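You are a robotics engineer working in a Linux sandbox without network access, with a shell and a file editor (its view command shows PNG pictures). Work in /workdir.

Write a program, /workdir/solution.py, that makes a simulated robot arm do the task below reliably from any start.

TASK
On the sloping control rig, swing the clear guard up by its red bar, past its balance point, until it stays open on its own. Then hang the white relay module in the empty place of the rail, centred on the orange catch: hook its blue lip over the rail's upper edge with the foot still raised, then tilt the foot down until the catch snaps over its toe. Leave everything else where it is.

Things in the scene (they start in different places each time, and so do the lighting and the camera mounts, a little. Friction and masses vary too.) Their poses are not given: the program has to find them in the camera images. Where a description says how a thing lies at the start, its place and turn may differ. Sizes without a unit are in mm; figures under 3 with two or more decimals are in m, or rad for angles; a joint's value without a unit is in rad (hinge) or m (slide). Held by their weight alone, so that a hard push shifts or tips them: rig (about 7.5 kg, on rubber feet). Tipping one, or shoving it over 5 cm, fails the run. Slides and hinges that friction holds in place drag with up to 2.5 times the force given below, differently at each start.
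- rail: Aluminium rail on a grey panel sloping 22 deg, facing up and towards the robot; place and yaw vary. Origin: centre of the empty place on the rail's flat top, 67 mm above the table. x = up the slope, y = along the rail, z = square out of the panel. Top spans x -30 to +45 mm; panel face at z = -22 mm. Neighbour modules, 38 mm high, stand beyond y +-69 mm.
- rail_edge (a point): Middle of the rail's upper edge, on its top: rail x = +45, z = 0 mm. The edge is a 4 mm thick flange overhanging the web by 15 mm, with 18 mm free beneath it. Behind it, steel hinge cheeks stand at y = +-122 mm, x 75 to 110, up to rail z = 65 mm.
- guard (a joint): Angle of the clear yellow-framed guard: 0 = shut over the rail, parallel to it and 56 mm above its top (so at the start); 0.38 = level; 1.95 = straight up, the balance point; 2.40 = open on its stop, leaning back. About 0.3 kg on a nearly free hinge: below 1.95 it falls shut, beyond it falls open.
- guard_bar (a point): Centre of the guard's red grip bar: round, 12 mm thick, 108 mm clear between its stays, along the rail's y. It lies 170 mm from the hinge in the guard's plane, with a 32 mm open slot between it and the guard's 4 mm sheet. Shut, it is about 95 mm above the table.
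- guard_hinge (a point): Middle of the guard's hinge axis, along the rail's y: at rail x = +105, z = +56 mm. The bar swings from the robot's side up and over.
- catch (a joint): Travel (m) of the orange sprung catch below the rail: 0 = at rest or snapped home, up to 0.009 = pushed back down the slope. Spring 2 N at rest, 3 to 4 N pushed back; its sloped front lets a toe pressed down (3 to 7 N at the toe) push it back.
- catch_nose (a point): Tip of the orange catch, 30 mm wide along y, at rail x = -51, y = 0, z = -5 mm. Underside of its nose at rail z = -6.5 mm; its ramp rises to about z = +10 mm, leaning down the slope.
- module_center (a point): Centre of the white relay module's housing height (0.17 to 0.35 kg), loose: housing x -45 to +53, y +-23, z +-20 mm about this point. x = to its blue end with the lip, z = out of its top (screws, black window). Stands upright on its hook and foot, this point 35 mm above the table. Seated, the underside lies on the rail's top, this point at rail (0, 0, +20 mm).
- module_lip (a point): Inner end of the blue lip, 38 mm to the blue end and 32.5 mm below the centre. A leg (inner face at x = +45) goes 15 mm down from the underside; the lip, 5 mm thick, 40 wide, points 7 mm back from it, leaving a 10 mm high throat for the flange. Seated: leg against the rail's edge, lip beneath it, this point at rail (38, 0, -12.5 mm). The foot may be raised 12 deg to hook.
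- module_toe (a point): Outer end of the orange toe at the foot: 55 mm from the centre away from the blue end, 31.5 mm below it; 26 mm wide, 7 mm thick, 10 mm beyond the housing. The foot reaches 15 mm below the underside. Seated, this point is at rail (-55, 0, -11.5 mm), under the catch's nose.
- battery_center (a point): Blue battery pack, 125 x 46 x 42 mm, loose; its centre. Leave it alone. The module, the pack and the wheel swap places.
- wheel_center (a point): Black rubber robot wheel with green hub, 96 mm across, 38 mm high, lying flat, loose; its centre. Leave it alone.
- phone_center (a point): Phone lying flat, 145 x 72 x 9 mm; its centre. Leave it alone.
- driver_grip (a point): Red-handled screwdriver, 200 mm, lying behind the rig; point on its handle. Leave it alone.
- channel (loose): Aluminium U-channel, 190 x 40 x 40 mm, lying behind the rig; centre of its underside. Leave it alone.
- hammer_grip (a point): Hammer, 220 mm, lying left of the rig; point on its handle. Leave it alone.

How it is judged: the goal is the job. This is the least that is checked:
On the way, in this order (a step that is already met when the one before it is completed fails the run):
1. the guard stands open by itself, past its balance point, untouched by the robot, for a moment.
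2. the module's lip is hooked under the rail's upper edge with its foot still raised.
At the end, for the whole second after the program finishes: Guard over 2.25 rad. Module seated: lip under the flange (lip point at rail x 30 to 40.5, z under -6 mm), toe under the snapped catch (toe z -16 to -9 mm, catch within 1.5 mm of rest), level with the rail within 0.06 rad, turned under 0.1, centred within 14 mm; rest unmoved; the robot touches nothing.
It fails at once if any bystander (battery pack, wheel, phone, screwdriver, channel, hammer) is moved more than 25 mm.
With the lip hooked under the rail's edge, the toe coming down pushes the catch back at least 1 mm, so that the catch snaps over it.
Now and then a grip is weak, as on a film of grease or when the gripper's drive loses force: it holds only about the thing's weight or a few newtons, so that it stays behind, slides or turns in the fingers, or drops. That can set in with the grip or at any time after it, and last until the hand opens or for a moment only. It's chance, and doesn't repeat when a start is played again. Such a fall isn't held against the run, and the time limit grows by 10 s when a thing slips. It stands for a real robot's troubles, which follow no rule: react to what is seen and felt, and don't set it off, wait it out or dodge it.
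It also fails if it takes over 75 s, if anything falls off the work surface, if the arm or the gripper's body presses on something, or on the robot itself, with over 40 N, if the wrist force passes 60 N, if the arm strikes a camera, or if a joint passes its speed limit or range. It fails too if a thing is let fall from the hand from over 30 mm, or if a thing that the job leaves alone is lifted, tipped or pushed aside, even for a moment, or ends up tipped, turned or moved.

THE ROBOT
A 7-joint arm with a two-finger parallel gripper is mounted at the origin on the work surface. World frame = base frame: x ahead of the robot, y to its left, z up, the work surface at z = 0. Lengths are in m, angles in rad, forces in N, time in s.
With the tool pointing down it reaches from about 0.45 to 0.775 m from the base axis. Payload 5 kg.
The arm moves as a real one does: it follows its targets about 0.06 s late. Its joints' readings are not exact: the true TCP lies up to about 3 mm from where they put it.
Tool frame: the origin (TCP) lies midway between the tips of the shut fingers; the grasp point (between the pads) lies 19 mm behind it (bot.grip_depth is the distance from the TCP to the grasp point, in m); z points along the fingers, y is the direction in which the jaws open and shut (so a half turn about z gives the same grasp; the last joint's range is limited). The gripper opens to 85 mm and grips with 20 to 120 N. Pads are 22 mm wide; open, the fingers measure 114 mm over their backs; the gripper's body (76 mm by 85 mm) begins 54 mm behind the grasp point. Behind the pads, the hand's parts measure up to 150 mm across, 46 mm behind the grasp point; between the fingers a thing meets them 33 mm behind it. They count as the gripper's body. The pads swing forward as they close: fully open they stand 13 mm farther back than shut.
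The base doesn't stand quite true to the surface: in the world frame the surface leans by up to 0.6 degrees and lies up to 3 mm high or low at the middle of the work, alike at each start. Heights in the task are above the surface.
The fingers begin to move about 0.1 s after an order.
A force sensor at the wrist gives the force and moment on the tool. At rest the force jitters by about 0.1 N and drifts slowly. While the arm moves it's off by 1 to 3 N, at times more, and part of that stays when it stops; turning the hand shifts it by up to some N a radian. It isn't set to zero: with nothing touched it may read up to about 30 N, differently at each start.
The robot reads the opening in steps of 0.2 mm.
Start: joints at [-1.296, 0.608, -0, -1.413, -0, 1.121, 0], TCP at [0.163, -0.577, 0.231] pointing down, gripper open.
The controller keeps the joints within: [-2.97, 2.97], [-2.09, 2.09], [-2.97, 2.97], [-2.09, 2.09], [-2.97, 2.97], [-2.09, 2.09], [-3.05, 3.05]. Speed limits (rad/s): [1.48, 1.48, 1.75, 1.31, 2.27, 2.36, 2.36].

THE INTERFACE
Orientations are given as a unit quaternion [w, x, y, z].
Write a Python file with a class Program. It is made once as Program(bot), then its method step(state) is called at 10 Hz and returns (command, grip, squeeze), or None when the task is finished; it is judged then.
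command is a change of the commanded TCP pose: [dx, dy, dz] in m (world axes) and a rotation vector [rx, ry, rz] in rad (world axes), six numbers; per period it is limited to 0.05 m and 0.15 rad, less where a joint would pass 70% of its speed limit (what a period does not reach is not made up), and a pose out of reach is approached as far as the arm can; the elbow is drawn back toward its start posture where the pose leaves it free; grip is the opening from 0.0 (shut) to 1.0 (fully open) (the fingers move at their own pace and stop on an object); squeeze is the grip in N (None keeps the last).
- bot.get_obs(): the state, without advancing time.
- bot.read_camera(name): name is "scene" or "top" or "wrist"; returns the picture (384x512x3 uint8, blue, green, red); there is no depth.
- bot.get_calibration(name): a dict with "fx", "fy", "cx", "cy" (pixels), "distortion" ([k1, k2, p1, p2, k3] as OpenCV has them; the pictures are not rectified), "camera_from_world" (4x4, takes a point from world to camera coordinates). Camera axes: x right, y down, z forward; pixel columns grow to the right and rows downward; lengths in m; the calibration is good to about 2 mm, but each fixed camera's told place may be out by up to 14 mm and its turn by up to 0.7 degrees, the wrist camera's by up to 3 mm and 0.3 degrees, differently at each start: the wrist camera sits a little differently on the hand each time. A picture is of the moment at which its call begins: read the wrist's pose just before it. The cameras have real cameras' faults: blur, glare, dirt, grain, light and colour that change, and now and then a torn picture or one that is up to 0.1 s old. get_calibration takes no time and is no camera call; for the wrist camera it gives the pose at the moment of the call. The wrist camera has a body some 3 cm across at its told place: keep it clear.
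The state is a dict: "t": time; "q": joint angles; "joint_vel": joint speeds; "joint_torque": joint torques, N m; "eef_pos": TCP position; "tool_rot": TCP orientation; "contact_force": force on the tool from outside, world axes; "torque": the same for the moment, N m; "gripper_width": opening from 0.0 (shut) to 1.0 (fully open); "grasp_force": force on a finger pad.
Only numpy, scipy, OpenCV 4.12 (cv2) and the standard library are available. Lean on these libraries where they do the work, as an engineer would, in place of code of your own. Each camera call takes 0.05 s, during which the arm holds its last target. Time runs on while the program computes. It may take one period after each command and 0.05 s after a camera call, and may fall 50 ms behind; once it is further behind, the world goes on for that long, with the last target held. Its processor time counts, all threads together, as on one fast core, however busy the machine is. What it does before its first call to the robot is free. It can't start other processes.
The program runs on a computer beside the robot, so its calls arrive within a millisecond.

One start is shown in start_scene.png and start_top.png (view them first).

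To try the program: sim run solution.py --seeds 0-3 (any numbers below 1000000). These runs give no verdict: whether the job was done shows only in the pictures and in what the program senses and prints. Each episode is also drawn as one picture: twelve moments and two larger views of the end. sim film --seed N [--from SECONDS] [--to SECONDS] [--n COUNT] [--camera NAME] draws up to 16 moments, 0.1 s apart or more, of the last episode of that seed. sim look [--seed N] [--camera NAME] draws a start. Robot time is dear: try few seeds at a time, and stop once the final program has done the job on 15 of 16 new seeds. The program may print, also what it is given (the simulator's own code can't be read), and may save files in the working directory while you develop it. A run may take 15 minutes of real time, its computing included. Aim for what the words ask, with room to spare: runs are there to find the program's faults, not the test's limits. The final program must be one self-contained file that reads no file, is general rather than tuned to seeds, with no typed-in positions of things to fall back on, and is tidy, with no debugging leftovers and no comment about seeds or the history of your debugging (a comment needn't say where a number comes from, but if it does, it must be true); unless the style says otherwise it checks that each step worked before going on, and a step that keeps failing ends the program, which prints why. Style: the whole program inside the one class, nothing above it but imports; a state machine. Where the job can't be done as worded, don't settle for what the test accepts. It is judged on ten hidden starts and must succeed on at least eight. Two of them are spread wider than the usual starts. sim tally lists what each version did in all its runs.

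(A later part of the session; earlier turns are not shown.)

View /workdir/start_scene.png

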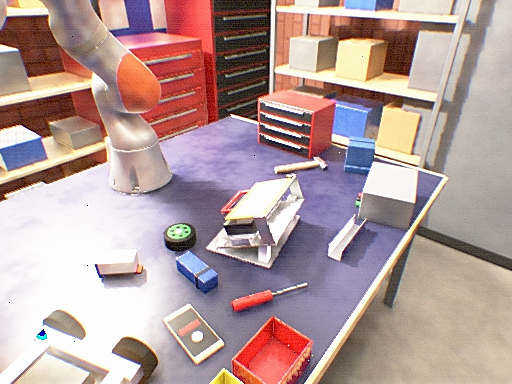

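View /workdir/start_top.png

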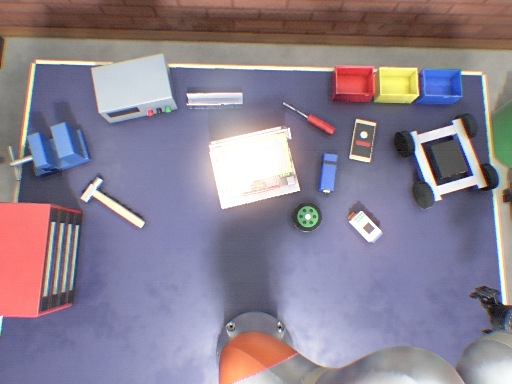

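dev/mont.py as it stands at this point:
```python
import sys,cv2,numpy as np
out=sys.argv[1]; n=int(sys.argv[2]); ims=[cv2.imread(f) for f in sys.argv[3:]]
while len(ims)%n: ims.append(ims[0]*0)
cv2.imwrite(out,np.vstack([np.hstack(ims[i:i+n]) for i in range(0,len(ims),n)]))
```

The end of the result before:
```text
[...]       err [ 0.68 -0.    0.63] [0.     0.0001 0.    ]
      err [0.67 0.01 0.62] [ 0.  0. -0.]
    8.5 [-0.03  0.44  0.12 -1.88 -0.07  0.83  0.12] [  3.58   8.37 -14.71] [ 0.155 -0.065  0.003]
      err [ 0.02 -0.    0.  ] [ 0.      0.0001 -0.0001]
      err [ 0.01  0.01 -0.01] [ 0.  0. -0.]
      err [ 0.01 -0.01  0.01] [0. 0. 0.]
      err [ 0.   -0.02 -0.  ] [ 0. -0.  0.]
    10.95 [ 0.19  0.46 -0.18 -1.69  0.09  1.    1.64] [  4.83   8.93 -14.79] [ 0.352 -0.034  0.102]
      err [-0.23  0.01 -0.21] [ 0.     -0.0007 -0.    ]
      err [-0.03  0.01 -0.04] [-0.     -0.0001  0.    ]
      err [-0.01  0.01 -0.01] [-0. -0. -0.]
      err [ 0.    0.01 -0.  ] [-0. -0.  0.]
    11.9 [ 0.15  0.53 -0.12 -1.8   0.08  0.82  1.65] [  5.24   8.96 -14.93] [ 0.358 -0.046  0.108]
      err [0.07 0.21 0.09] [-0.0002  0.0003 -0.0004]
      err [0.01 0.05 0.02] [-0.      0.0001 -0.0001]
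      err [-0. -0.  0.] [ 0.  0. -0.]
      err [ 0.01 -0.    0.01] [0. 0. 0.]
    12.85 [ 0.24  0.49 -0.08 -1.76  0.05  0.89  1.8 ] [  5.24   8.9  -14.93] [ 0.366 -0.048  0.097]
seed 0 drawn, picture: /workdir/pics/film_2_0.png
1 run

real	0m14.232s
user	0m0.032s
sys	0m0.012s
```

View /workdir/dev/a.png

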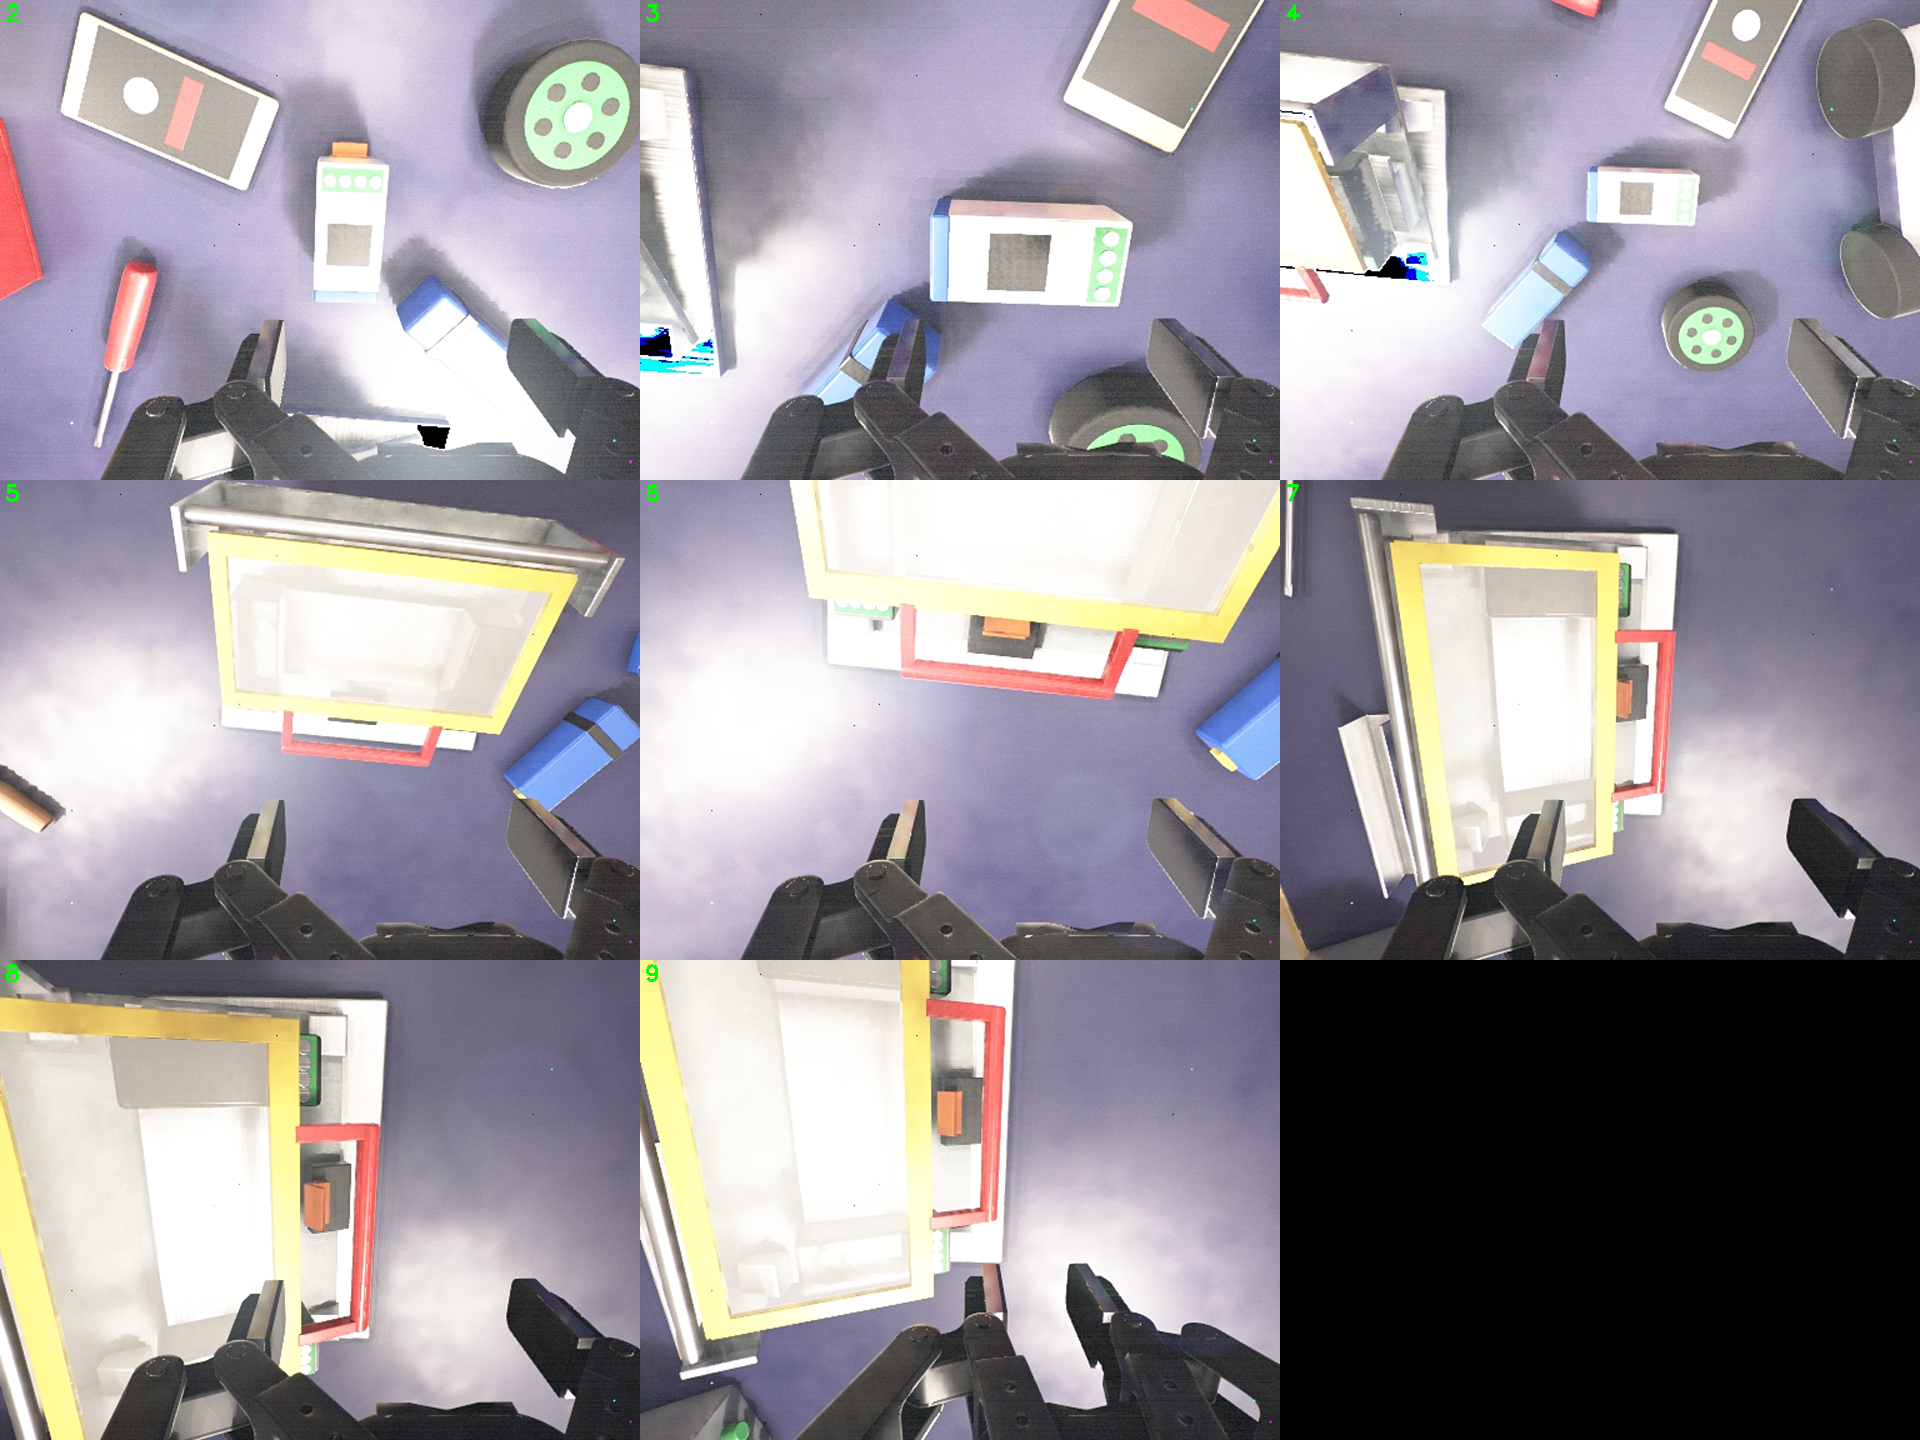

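```bash
cd /workdir; cat > dev/lib.py <<'E'
import numpy as np,cv2,pickle,glob
from scipy.spatial.transform import Rotation as Rot
def frame(p,rv=(0,0,0)):
    T=np.eye(4);T[:3,3]=p;T[:3,:3]=Rot.from_rotvec(rv).as_matrix();return T
def rail(x,y,yaw,z=0.067): return frame([x,y,z],[0,0,yaw])@frame([0,0,0],[0,-np.radians(22),0])
def proj(c,P):
    M=c['camera_from_world'];Q=P@M[:3,:3].T+M[:3,3]
    K=np.array([[c['fx'],0,c['cx']],[0,c['fy'],c['cy']],[0,0,1]])
    return cv2.projectPoints(Q.reshape(-1,3),np.zeros(3),np.zeros(3),K,np.array(c['distortion']))[0].reshape(P.shape[:-1]+(2,))
def rect(im,c,T,z,xr,yr,s=3,grid=10):
    xs=np.arange(xr[0],xr[1],1/s);ys=np.arange(yr[1],yr[0],-1/s)
    X,Y=np.meshgrid(xs,ys);P=np.dstack([X,Y,X*0+z])*1e-3@T[:3,:3].T+T[:3,3]
    uv=proj(c,P).astype(np.float32);o=cv2.remap(im,uv,None,cv2.INTER_CUBIC)
    if grid:
      for x in range(-(-xr[0]//grid)*grid,xr[1],grid):
        for y in range(-(-yr[0]//grid)*grid,yr[1],grid):
            cv2.circle(o,(int((x-xr[0])*s),int((yr[1]-y)*s)),2 if x%50==0 and y%50==0 else 1,(255,0,0) if x and y else (0,120,0),-1)
    return o
E
cat > dev/t1.py <<'E'
from lib import *
L=pickle.load(open(glob.glob('d1/*.pkl')[0],'rb'))
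T=rail(0.585,0.02,-0.10)
cv2.imwrite('a.png',np.vstack([np.hstack([rect(L[i][1],L[i][2],T,57,(-90,120),(-135,135),3) for i in r]) for r in ((5,6,7),(8,9,0))]))
T=frame([0.572,-0.283,0.035],[0,0,1.55])
cv2.imwrite('b.png',np.vstack([np.hstack([rect(L[i][1],L[i][2],T,20,(-70,70),(-45,45),6) for i in r]) for r in ((2,3),(4,0))]))
E
cd dev; python3 t1.py
```

View /workdir/dev/a.png

View /workdir/dev/b.png

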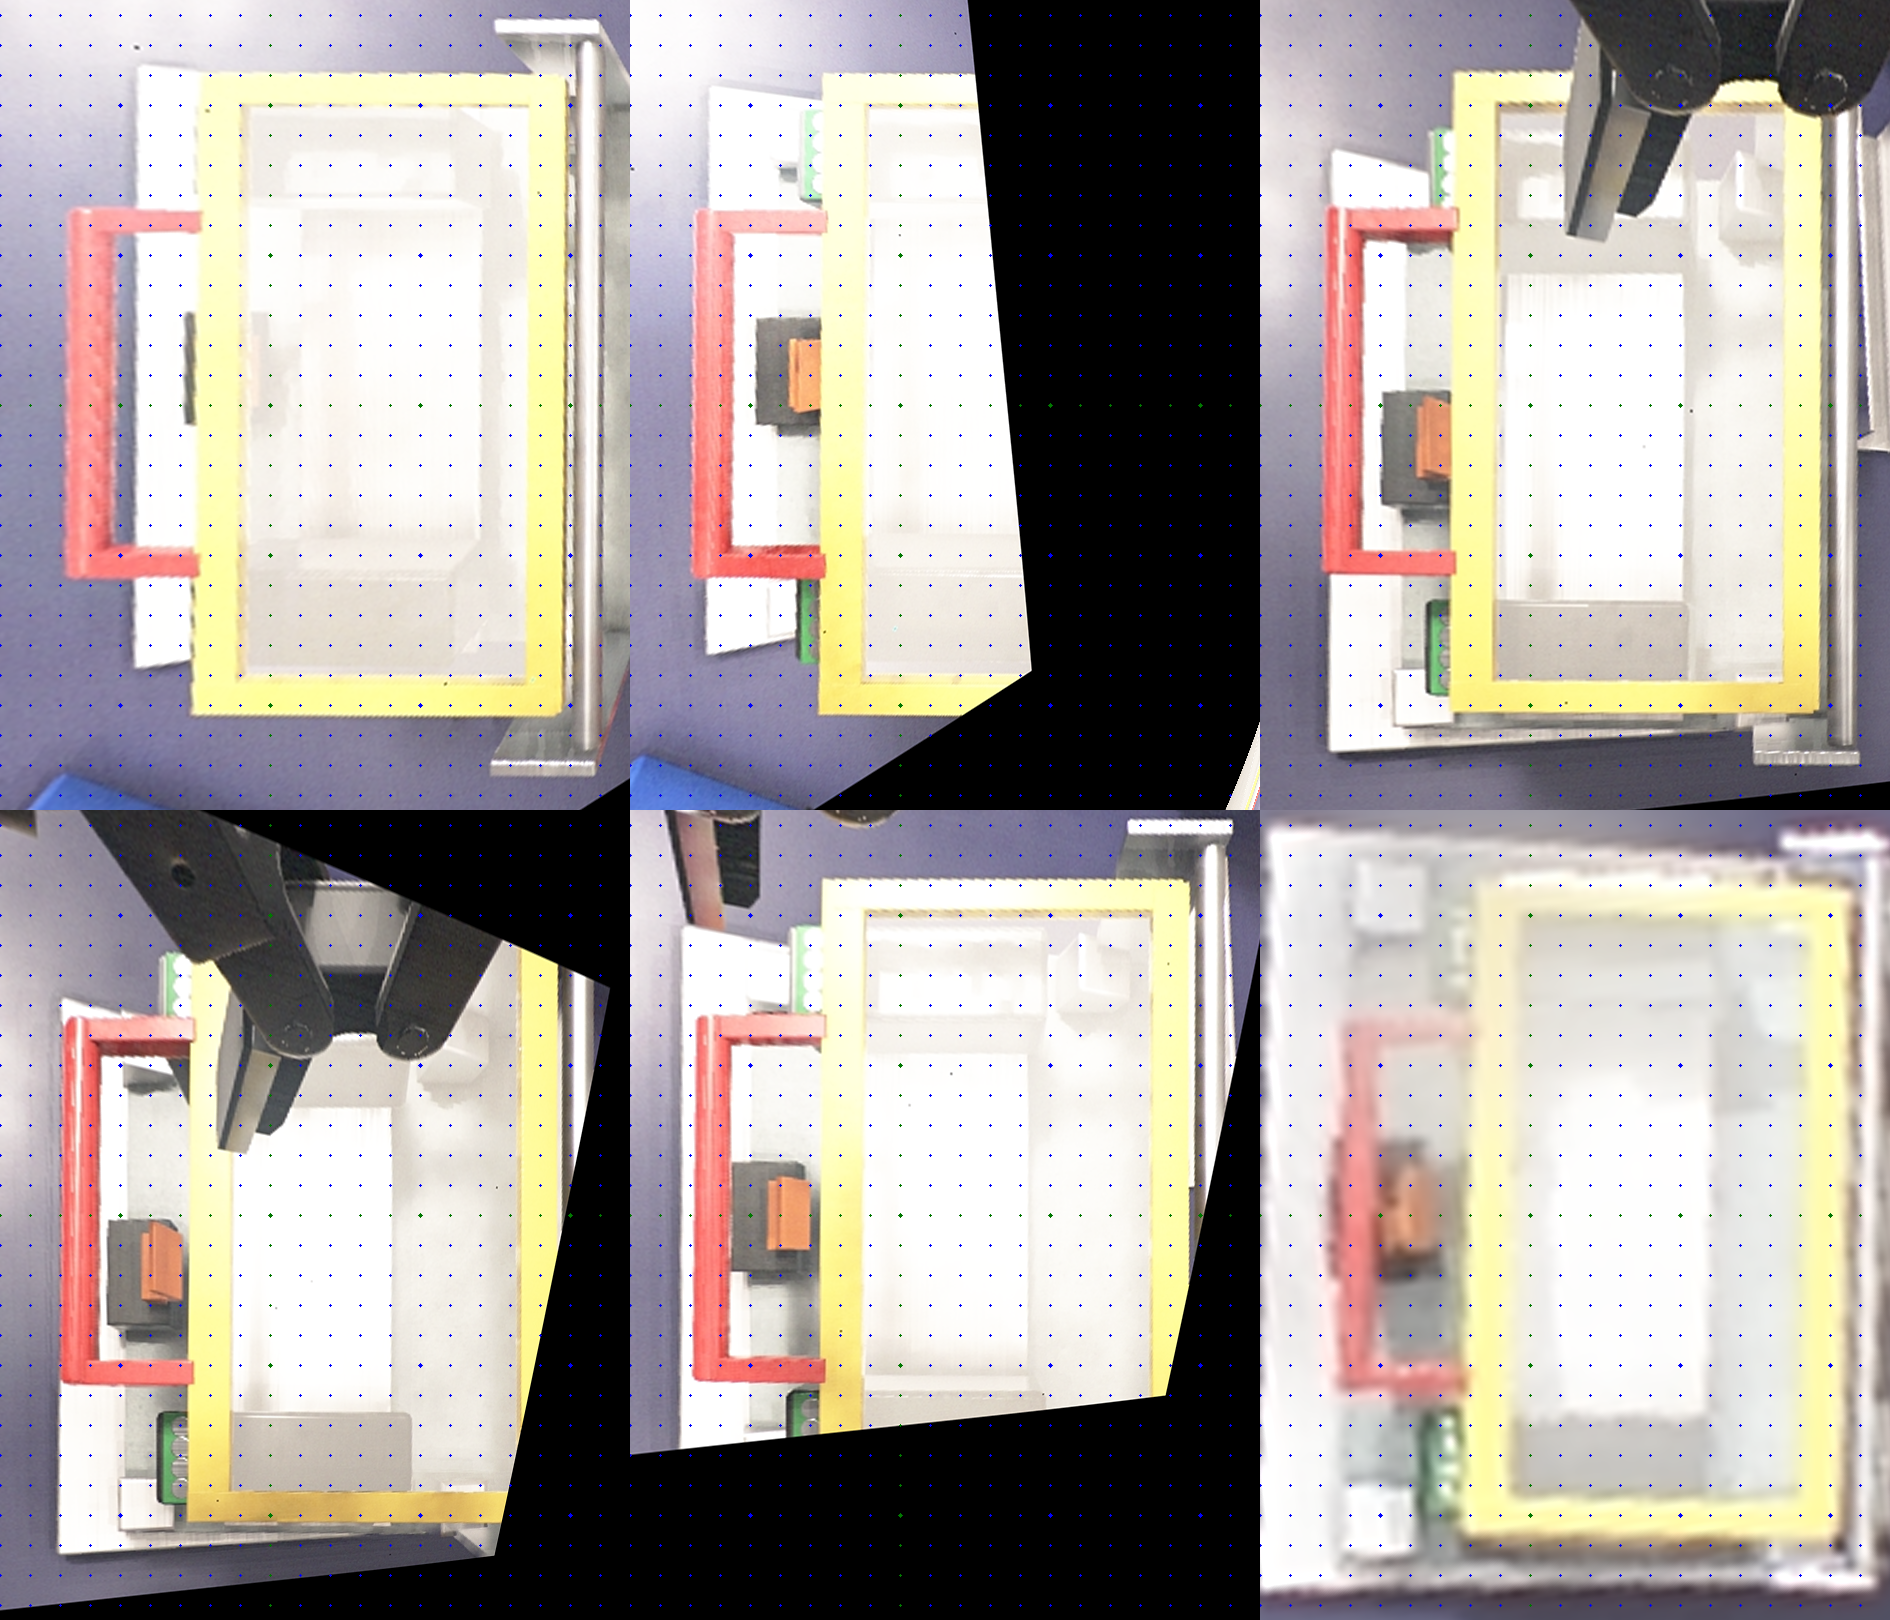

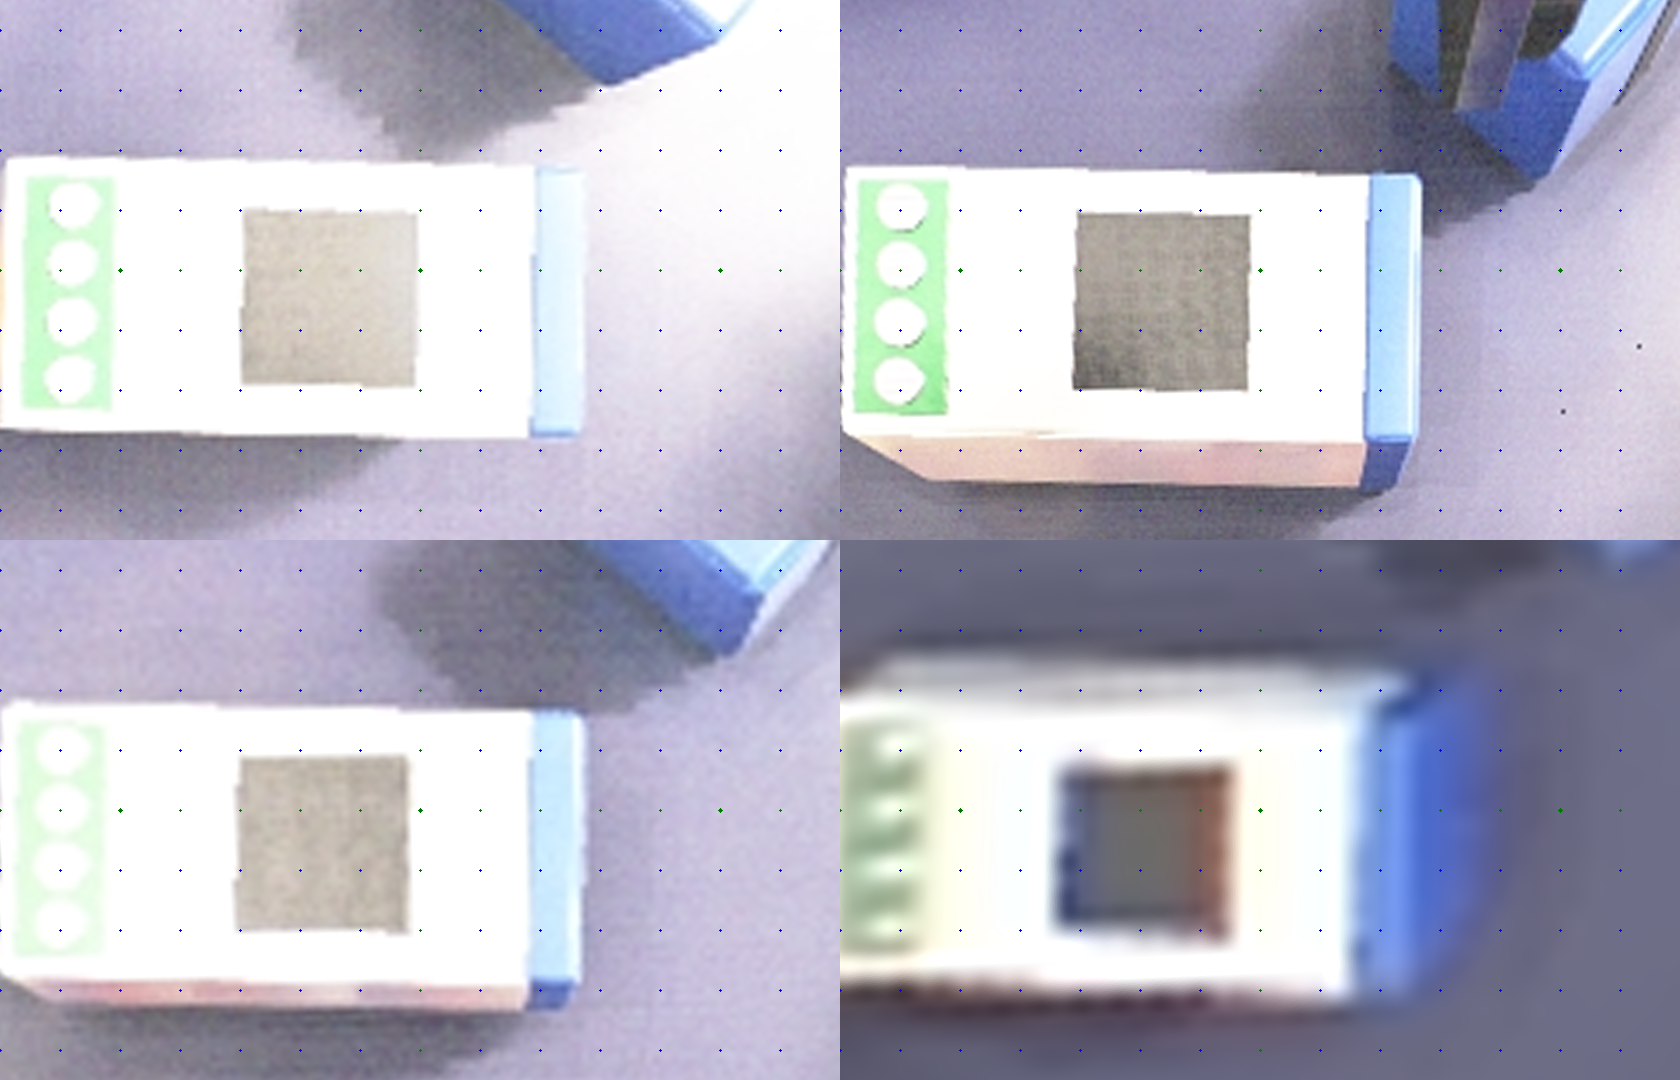

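```bash
cd /workdir; mkdir -p dev/look; for s in $(seq 0 47); do f=$(sim look --seed $s --camera top | sed 's/picture: //'); mv $f dev/look/top_$s.png; done; for s in $(seq 0 11); do f=$(sim look --seed $s --camera wrist | sed 's/picture: //'); mv $f dev/look/wrist_$s.png; done
python3 - <<'E'
import cv2,numpy as np
ims=[cv2.imread(f'dev/look/top_{s}.png')[80:290,150:450] for s in range(48)]
cv2.imwrite('dev/a.png',np.vstack([np.hstack(ims[i:i+6]) for i in range(0,48,6)]))
E
python3 dev/mont.py dev/b.png 4 dev/look/wrist_{0..11}.png; sim tally
```

View /workdir/dev/a.png

View /workdir/dev/b.png

```text
version 1, dev/probe0.py: 1 runs, on seeds 0; peak wrist force 0 N, highest fall 0 mm, largest shift of a thing to be left alone 0 mm
version 2, dev/probe1.py: 1 runs, on seeds 0; peak wrist force 5 N, highest fall 0 mm, largest shift of a thing to be left alone 0 mm
The program as it stands hasn't run.
```

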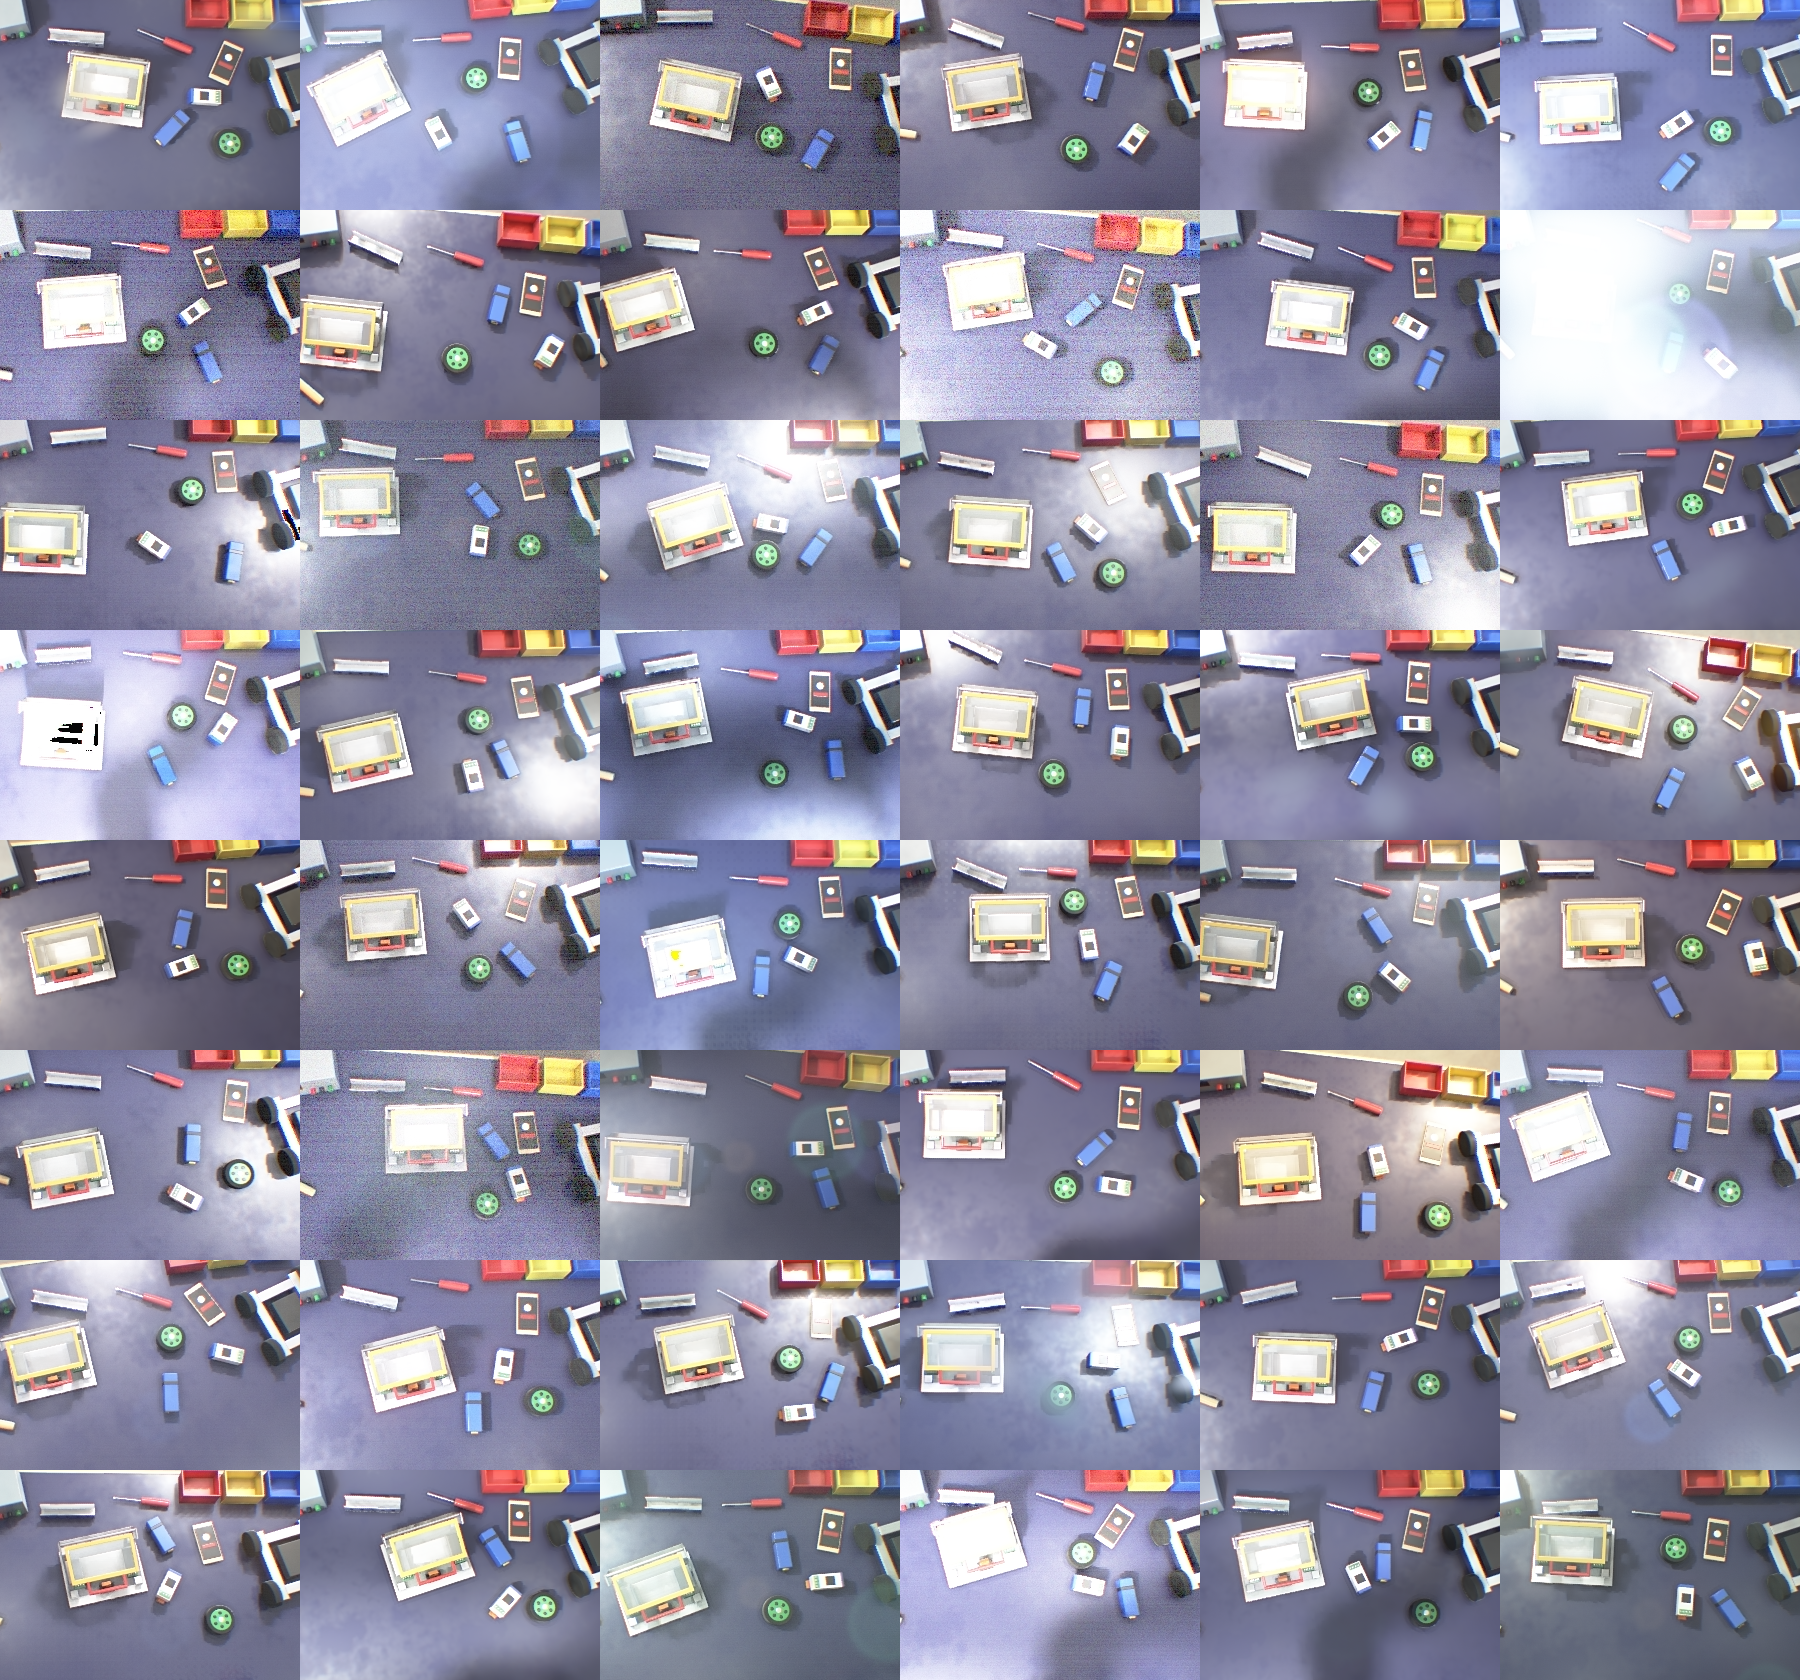

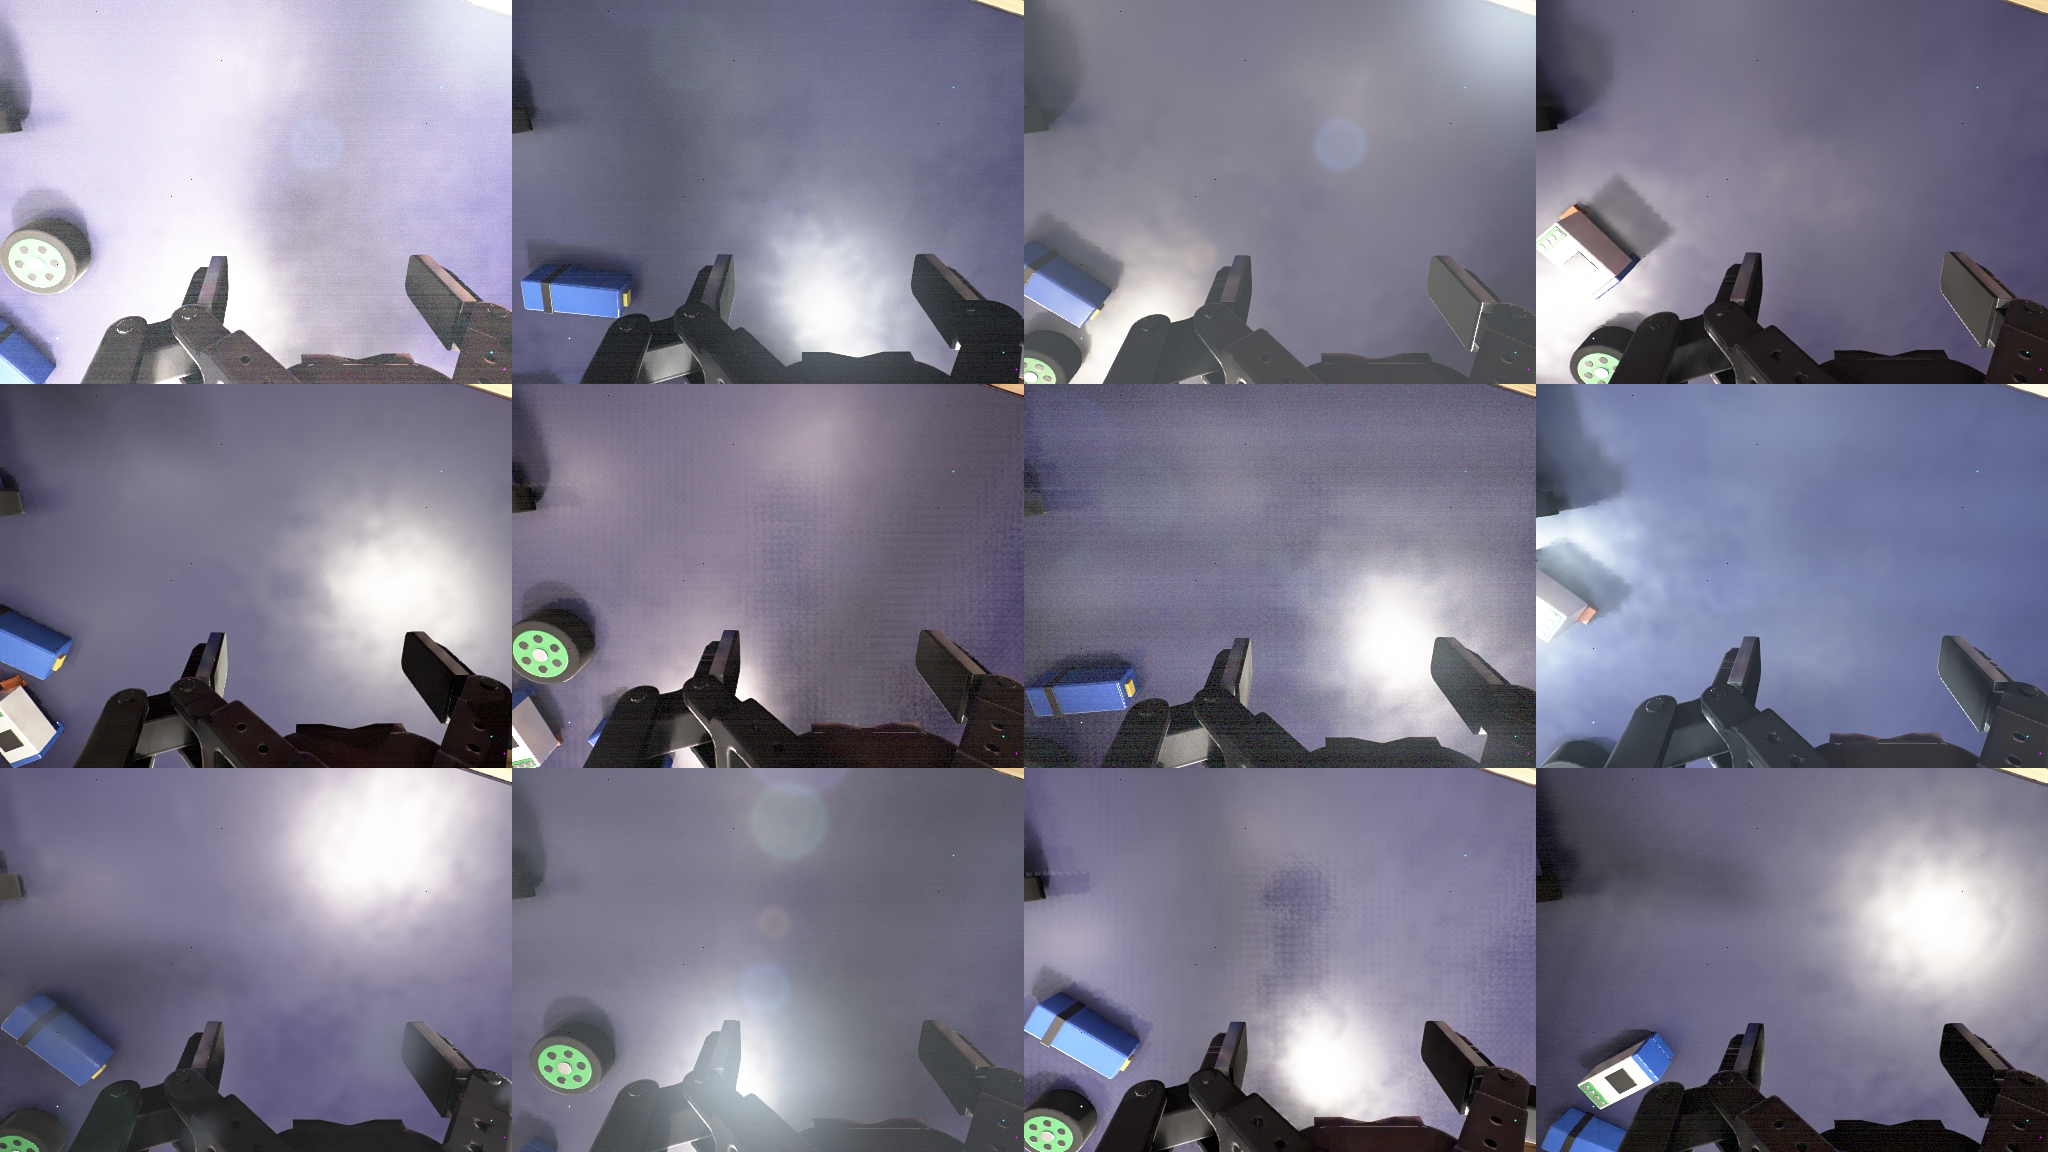

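```bash
cd /workdir/dev; python3 - <<'E'
from lib import *
P={14:(170,112),45:(185,100),41:(182,112),19:(185,138),28:(178,142),43:(222,135),2:(165,95),22:(212,108),9:(140,130),42:(165,115),46:(168,100),40:(200,70)}
ims=[cv2.resize(cv2.imread(f'look/top_{s}.png')[80+v-40:80+v+40,150+u-40:150+u+40],None,fx=5,fy=5,interpolation=cv2.INTER_CUBIC) for s,(u,v) in P.items()]
cv2.imwrite('a.png',np.vstack([np.hstack(ims[i:i+4]) for i in range(0,12,4)]))
L=pickle.load(open(glob.glob('d1/*.pkl')[0],'rb'))
T=frame([0.586,0.024,-0.003],[0,0,-0.11])
cv2.imwrite('b.png',np.hstack([rect(L[i][1],L[i][2],T,10,(-120,130),(-150,150),2) for i in (5,7,4,0)]))
E
```

View /workdir/dev/a.png

View /workdir/dev/b.png

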